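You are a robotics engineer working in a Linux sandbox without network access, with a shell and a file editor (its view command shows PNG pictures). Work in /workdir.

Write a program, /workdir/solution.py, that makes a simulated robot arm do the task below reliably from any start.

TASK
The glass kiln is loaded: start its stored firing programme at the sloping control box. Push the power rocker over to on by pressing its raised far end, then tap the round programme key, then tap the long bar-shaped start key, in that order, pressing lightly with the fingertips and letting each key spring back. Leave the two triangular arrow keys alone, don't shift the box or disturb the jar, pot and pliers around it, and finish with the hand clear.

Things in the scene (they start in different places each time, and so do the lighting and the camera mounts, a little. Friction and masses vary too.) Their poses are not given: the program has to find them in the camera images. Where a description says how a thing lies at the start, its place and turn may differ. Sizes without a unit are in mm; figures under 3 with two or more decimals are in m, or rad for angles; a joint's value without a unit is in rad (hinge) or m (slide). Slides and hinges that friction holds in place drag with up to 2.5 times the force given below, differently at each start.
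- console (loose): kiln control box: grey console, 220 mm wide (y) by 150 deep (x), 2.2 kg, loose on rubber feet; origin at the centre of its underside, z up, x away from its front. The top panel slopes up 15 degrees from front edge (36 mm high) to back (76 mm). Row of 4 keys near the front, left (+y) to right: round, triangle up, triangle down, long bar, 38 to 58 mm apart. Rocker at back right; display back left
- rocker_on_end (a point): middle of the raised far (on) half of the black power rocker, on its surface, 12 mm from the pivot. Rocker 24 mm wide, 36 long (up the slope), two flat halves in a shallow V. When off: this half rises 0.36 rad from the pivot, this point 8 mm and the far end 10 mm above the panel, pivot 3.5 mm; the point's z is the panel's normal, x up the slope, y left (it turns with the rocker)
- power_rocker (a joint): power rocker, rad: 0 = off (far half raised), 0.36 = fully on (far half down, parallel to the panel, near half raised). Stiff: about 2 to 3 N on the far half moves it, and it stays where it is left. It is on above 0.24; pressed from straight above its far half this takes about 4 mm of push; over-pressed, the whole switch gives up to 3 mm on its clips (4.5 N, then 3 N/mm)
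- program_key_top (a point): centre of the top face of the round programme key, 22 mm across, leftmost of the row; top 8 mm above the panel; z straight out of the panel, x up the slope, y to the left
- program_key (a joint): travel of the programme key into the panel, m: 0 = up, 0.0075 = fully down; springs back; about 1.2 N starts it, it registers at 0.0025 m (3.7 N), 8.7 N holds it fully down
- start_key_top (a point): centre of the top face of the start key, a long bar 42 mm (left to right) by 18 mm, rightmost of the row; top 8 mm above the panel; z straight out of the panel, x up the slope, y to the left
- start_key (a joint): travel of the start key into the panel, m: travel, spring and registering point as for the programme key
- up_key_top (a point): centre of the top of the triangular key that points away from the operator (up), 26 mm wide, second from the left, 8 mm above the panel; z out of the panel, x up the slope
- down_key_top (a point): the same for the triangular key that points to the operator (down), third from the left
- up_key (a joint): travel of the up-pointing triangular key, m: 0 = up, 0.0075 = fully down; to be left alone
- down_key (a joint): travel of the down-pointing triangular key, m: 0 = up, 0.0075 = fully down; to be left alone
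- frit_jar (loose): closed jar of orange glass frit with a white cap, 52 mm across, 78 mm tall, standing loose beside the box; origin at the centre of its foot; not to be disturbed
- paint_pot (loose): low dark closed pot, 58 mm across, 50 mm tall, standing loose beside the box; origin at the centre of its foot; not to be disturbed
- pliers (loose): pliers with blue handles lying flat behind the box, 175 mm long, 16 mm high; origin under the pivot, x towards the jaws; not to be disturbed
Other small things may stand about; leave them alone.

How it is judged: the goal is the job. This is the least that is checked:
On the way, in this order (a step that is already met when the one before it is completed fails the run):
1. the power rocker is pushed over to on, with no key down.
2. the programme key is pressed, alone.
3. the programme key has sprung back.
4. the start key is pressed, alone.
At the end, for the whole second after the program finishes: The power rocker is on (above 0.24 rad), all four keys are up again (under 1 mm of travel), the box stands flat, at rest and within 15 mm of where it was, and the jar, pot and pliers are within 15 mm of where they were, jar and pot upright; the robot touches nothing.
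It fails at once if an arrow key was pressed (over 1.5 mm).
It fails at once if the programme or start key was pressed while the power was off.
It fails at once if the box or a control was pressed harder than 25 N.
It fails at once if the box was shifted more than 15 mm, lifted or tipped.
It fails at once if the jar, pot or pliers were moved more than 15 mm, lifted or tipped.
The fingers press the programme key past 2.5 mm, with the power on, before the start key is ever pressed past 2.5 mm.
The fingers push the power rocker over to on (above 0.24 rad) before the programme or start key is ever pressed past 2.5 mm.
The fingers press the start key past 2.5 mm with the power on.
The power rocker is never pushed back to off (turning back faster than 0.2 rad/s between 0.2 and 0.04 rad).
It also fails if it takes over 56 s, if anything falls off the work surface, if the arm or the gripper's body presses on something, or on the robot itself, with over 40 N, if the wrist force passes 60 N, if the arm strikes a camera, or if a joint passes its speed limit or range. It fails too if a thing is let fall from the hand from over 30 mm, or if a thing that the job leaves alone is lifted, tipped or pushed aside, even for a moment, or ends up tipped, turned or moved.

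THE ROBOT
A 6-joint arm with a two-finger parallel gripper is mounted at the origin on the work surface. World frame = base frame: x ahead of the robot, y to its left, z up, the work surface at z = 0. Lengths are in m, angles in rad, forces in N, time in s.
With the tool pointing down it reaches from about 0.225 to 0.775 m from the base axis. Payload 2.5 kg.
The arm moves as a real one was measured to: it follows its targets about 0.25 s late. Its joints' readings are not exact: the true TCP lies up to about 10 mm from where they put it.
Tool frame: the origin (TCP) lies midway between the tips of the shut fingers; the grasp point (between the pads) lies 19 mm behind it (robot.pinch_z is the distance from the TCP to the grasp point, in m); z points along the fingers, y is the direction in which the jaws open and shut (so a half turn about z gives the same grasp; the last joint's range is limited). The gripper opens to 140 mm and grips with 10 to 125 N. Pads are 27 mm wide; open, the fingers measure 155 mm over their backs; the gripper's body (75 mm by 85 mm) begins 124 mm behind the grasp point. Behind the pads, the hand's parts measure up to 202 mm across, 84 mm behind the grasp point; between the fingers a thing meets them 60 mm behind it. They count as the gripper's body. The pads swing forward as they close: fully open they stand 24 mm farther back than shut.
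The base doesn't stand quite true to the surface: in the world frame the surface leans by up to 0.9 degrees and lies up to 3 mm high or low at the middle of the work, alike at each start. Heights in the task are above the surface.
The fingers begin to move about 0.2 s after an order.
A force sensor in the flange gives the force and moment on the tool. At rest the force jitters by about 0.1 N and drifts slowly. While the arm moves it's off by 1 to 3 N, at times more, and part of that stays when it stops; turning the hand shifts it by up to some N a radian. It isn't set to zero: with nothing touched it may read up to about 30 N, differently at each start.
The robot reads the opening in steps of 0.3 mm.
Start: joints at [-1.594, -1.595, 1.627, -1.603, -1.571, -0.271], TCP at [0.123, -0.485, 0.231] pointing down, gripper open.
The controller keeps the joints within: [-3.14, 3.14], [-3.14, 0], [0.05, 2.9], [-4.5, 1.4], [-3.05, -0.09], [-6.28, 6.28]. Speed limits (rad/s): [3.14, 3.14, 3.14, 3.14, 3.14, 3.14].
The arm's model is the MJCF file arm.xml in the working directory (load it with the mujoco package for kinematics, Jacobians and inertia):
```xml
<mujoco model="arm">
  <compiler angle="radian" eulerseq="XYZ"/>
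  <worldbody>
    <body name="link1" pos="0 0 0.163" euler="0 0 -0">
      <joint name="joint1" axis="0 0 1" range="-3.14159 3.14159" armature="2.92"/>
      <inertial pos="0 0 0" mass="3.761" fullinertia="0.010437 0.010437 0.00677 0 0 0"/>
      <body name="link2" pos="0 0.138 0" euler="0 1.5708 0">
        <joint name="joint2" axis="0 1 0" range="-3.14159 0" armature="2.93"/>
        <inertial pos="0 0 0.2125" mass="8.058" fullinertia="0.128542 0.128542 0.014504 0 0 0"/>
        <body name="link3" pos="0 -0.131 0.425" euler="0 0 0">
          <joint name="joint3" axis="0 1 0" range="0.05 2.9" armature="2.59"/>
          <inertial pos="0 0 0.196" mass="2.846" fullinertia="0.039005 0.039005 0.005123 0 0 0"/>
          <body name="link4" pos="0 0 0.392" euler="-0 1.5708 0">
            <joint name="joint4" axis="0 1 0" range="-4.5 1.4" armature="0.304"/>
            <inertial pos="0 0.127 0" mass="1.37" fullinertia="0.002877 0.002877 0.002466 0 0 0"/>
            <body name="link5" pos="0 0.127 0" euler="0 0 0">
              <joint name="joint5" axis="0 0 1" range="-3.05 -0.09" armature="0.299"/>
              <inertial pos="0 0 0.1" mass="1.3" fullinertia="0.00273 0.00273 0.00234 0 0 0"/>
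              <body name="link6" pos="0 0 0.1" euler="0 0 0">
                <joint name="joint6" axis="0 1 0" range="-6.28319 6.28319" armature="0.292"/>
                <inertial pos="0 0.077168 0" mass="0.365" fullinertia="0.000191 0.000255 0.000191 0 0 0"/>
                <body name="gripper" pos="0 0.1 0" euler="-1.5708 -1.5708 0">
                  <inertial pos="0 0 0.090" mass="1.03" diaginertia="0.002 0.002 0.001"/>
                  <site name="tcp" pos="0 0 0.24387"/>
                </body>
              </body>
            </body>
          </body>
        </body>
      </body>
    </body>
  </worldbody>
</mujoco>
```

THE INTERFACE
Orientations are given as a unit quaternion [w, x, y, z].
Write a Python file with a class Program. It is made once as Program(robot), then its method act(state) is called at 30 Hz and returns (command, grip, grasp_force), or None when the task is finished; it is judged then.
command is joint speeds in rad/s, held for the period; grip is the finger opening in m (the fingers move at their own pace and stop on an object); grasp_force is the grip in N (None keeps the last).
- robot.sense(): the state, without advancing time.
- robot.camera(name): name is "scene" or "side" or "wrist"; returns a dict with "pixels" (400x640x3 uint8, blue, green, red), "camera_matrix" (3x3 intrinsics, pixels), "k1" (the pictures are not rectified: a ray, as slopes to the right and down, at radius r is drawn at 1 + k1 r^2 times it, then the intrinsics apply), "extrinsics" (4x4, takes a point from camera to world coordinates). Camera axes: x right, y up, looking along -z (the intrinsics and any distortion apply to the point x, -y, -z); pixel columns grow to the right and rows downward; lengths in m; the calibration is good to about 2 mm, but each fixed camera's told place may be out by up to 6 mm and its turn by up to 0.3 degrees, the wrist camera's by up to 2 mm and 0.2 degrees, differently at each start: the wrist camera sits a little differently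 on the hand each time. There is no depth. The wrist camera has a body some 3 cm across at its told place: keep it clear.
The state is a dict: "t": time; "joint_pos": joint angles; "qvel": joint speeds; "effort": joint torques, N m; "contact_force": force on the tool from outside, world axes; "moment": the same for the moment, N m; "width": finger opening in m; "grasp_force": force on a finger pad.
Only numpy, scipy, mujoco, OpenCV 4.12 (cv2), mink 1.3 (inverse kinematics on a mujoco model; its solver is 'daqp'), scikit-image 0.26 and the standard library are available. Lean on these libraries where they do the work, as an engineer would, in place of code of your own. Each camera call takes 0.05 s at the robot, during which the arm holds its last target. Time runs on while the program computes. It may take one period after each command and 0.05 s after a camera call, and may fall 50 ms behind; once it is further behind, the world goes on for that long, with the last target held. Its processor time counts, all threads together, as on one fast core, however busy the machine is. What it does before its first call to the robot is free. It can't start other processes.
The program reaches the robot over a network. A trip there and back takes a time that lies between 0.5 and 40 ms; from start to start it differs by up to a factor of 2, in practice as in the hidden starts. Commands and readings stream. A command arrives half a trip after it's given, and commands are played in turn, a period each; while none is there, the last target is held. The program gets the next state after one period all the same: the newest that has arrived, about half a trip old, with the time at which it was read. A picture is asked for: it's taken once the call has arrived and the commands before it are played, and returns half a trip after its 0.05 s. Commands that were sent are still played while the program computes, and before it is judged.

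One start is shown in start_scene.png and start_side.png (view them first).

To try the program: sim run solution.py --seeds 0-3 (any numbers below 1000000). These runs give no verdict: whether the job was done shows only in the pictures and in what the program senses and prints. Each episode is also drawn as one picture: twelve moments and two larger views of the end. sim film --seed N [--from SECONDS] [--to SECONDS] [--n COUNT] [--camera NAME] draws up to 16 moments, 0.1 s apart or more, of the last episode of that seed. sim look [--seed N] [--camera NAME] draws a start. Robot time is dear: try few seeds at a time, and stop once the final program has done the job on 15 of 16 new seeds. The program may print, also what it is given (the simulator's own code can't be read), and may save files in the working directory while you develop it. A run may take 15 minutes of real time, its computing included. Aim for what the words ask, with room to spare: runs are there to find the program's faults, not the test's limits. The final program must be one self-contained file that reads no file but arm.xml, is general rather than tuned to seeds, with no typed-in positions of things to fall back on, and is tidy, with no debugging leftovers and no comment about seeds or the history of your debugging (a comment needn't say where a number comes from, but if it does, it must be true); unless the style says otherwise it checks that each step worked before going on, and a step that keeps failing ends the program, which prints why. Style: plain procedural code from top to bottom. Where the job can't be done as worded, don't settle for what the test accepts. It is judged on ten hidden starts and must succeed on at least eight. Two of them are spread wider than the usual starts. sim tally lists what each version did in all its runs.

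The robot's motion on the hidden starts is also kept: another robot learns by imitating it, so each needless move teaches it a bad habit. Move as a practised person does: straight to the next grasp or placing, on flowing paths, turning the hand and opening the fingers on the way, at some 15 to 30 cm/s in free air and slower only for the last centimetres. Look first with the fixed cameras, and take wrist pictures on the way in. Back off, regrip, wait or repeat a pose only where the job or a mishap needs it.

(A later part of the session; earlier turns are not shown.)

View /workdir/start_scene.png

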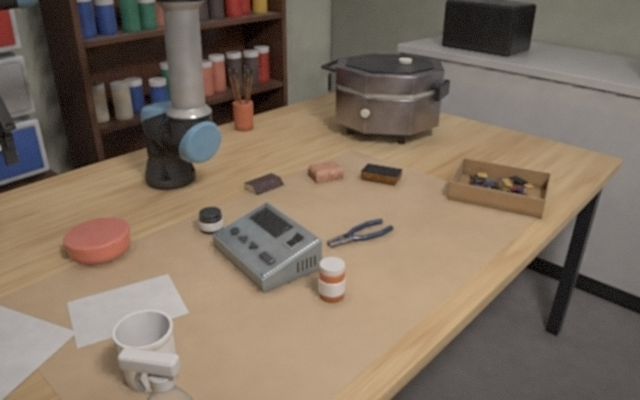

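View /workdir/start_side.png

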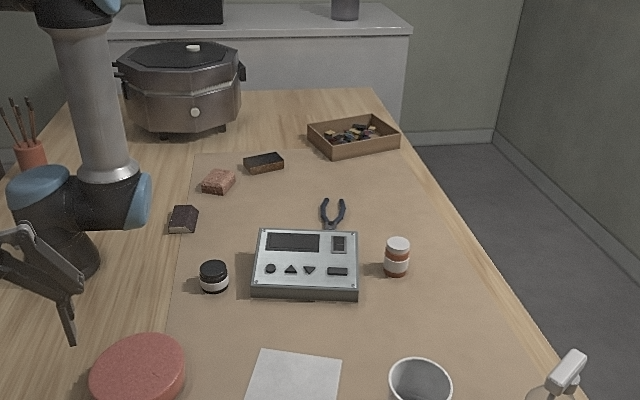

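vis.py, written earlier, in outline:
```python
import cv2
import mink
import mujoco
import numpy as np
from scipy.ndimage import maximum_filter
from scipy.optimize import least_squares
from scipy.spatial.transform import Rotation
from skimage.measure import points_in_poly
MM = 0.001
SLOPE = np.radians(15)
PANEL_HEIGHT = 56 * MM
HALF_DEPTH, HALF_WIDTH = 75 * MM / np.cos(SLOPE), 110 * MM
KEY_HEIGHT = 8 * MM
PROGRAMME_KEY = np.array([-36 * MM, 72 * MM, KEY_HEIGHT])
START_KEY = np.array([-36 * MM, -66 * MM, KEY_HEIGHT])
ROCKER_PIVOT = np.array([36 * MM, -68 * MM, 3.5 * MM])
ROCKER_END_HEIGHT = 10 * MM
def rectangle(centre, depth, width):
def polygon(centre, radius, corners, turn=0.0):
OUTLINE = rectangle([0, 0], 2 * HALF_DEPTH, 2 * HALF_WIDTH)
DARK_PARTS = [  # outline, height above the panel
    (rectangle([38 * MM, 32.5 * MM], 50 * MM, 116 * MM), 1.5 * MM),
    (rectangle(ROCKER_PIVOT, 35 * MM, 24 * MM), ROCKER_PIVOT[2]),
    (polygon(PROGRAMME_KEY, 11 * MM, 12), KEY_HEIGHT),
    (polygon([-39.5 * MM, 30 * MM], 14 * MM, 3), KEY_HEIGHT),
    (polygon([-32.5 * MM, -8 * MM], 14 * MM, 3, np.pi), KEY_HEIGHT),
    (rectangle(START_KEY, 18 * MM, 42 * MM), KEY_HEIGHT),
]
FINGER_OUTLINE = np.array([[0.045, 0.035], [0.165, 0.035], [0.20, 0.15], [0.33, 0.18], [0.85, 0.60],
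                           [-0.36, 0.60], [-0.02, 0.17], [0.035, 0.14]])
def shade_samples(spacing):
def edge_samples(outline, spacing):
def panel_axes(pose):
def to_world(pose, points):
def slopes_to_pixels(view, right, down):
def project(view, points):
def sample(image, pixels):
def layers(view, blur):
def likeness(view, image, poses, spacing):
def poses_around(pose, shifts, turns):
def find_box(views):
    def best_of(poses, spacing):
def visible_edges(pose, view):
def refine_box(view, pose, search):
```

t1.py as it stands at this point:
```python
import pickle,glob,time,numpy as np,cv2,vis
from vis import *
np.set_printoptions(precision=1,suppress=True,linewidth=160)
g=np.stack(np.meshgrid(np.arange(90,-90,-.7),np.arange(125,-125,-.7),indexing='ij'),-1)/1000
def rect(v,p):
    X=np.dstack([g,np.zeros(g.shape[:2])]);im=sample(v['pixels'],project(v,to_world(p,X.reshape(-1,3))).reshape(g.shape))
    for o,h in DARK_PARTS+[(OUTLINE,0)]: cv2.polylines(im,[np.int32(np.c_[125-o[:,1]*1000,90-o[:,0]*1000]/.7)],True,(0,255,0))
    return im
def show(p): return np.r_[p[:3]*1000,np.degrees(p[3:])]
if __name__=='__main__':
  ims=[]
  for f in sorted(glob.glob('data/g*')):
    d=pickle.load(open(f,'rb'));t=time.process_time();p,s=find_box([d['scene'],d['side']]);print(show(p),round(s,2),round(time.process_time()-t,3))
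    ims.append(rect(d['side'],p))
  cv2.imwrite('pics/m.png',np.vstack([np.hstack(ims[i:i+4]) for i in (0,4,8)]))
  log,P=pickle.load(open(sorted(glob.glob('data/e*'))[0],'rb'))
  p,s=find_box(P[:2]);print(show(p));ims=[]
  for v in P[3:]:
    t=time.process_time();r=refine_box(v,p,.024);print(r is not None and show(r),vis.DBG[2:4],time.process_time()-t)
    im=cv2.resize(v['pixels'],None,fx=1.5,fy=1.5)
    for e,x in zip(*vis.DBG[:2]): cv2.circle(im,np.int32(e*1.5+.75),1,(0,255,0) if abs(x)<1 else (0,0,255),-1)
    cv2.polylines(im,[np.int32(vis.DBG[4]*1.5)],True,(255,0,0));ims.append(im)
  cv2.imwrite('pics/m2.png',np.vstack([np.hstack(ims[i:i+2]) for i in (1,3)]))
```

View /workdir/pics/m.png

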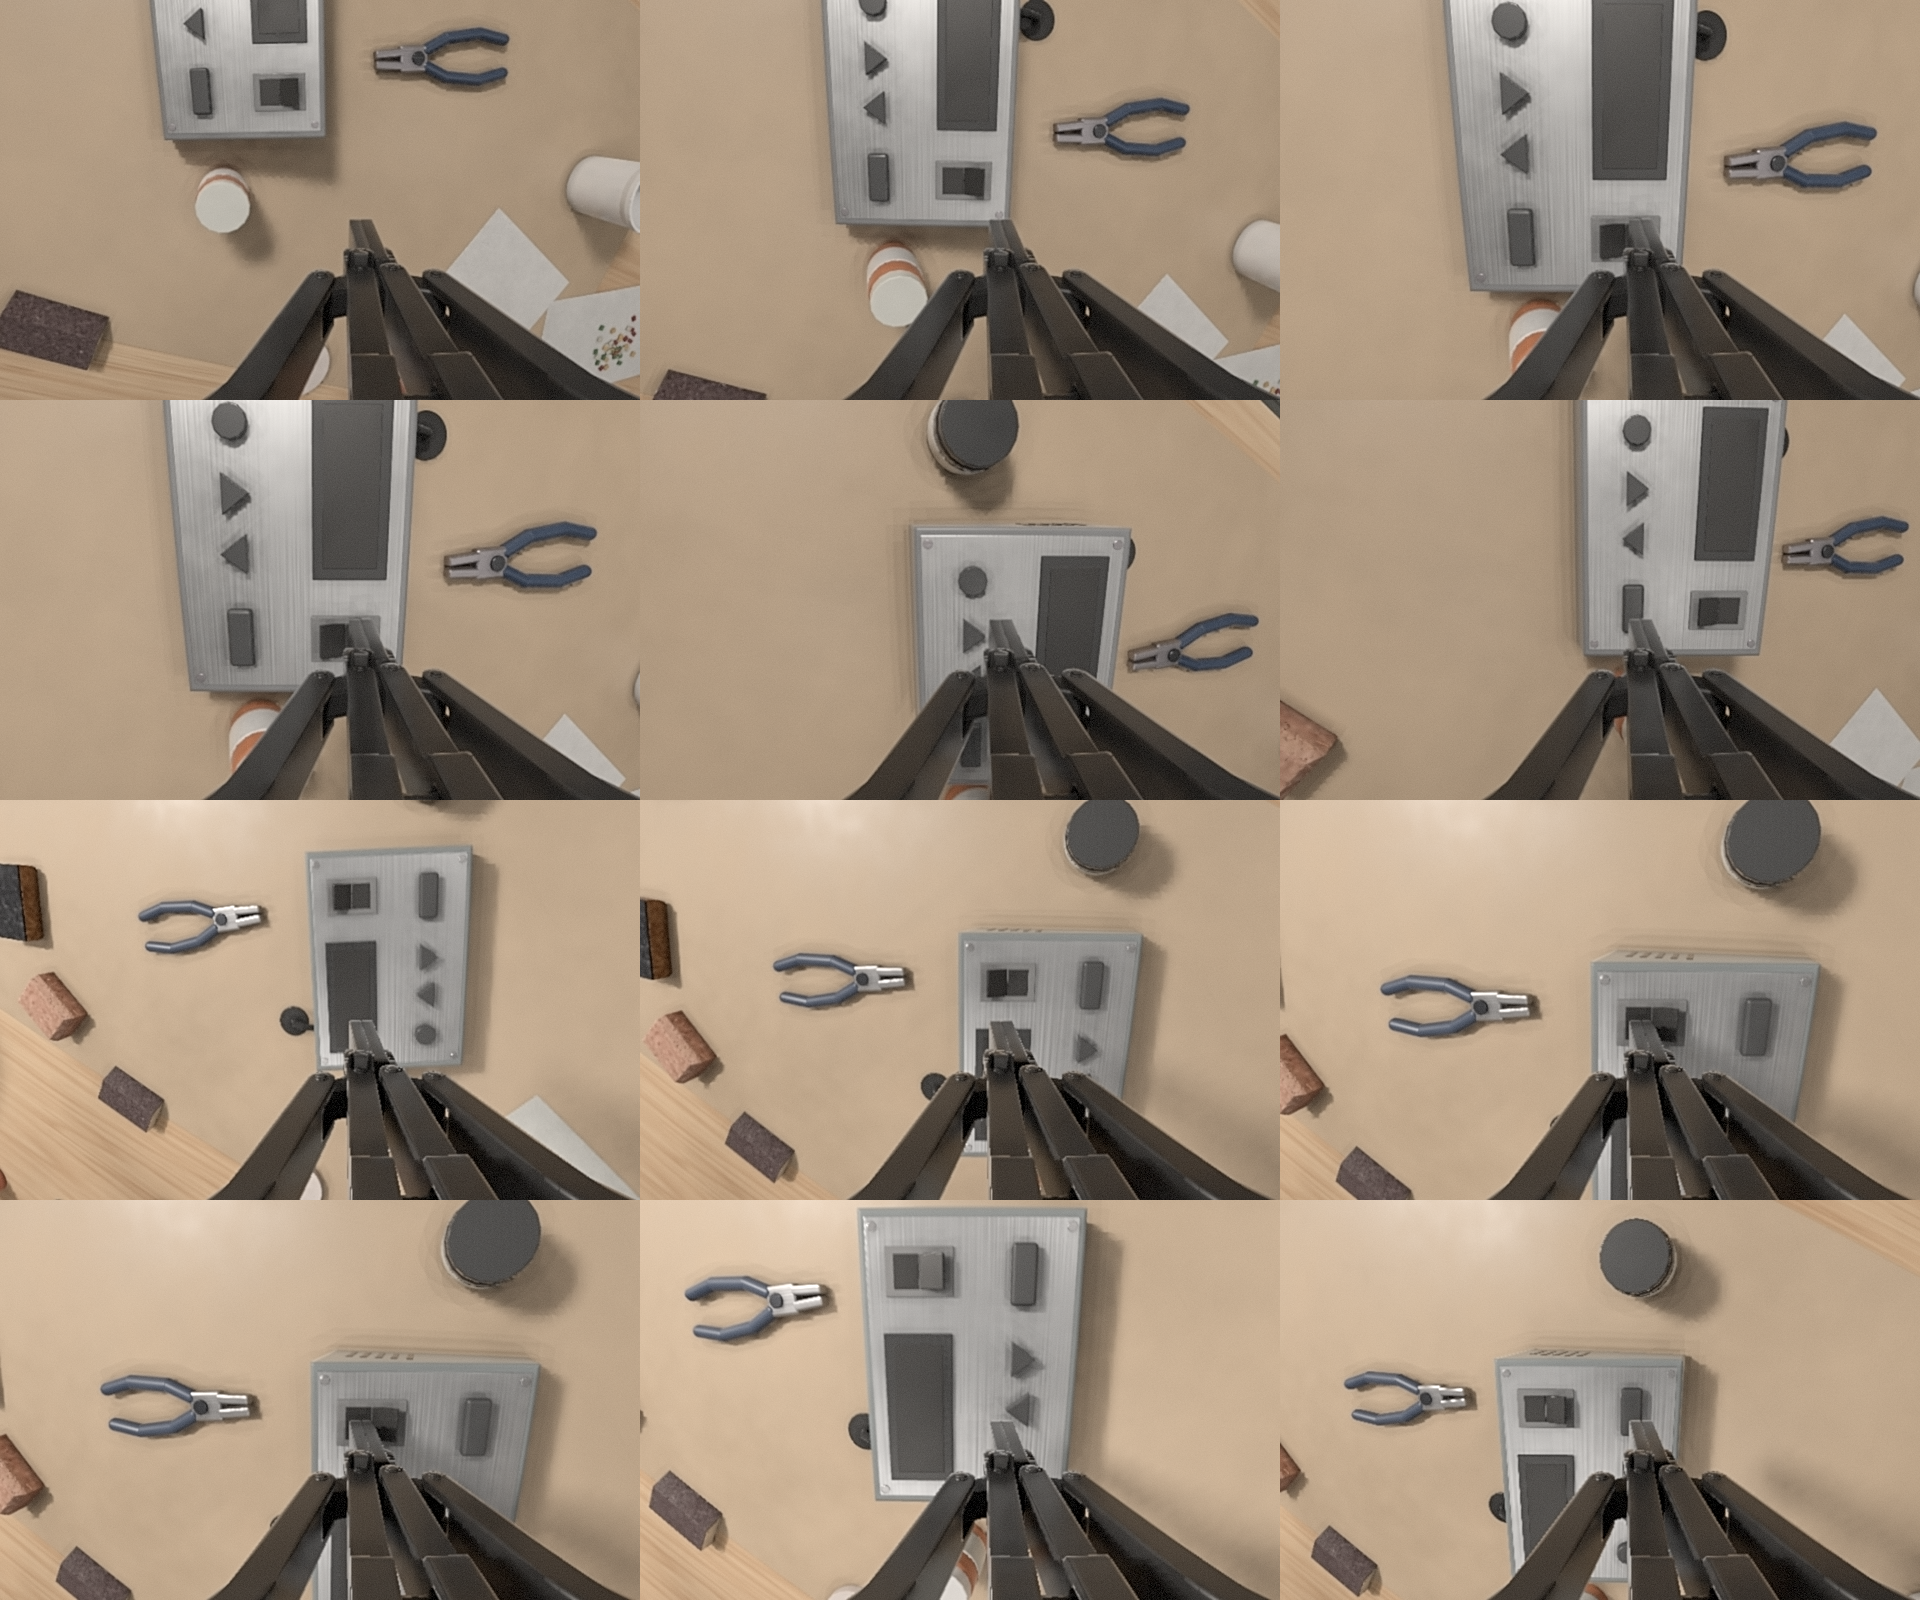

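```bash
cd /workdir; cat > t2.py <<'E'
import pickle,glob,time,sys,numpy as np,cv2,vis
from vis import *
from t1 import show
ims=[]
for f in sorted(glob.glob('data/r*'))[:2]:
  L,P,box=pickle.load(open(f,'rb'))
  for v,b,_ in P[2:]:
    t=time.process_time();r=refine_box(v,b,.024);print(r is not None and show(r),vis.DBG[2:4],time.process_time()-t)
    im=cv2.resize(v['pixels'],None,fx=2,fy=2,interpolation=cv2.INTER_CUBIC)
    for e,x in zip(*vis.DBG[:2]): cv2.circle(im,np.int32(e*2+1),1,(0,255,0) if abs(x)<1 else (0,0,255),-1)
    ims.append(im[:640,280:1000])
ims=[ims[i] for i in (0,1,2,4,6,8)]
cv2.imwrite('pics/m2.png',np.vstack([np.hstack(ims[i:i+3]) for i in (0,3)]))
E
OMP_NUM_THREADS=1 python t2.py
```

View /workdir/pics/m2.png

```text
[621.7  76.5  58.3 -65.7 -15.9   0.1] (np.int64(96), np.int64(129)) 0.02988743199999999
False (np.int64(13), np.int64(186)) 0.021790776999999983
False (np.int64(8), np.int64(173)) 0.02126124600000001
[620.1  71.6  56.6 -65.9 -15.9   0.1] (np.int64(46), np.int64(73)) 0.01991437500000004
False (np.int64(70), np.int64(169)) 0.02061888600000006
[ 624.5 -113.2   57.7  117.4  -14.7   -0.2] (np.int64(168), np.int64(197)) 0.026300140000000027
[ 625.1 -113.9   58.8  117.4  -14.9   -0.2] (np.int64(54), np.int64(87)) 0.025824958999999925
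False (np.int64(35), np.int64(51)) 0.023218037000000025
[ 623.4 -113.5   57.5  117.2  -13.9   -0.4] (np.int64(172), np.int64(197)) 0.02497724000000001
[ 623.  -113.7   57.   117.2  -15.    -0.3] (np.int64(75), np.int64(88)) 0.028436151999999937
```

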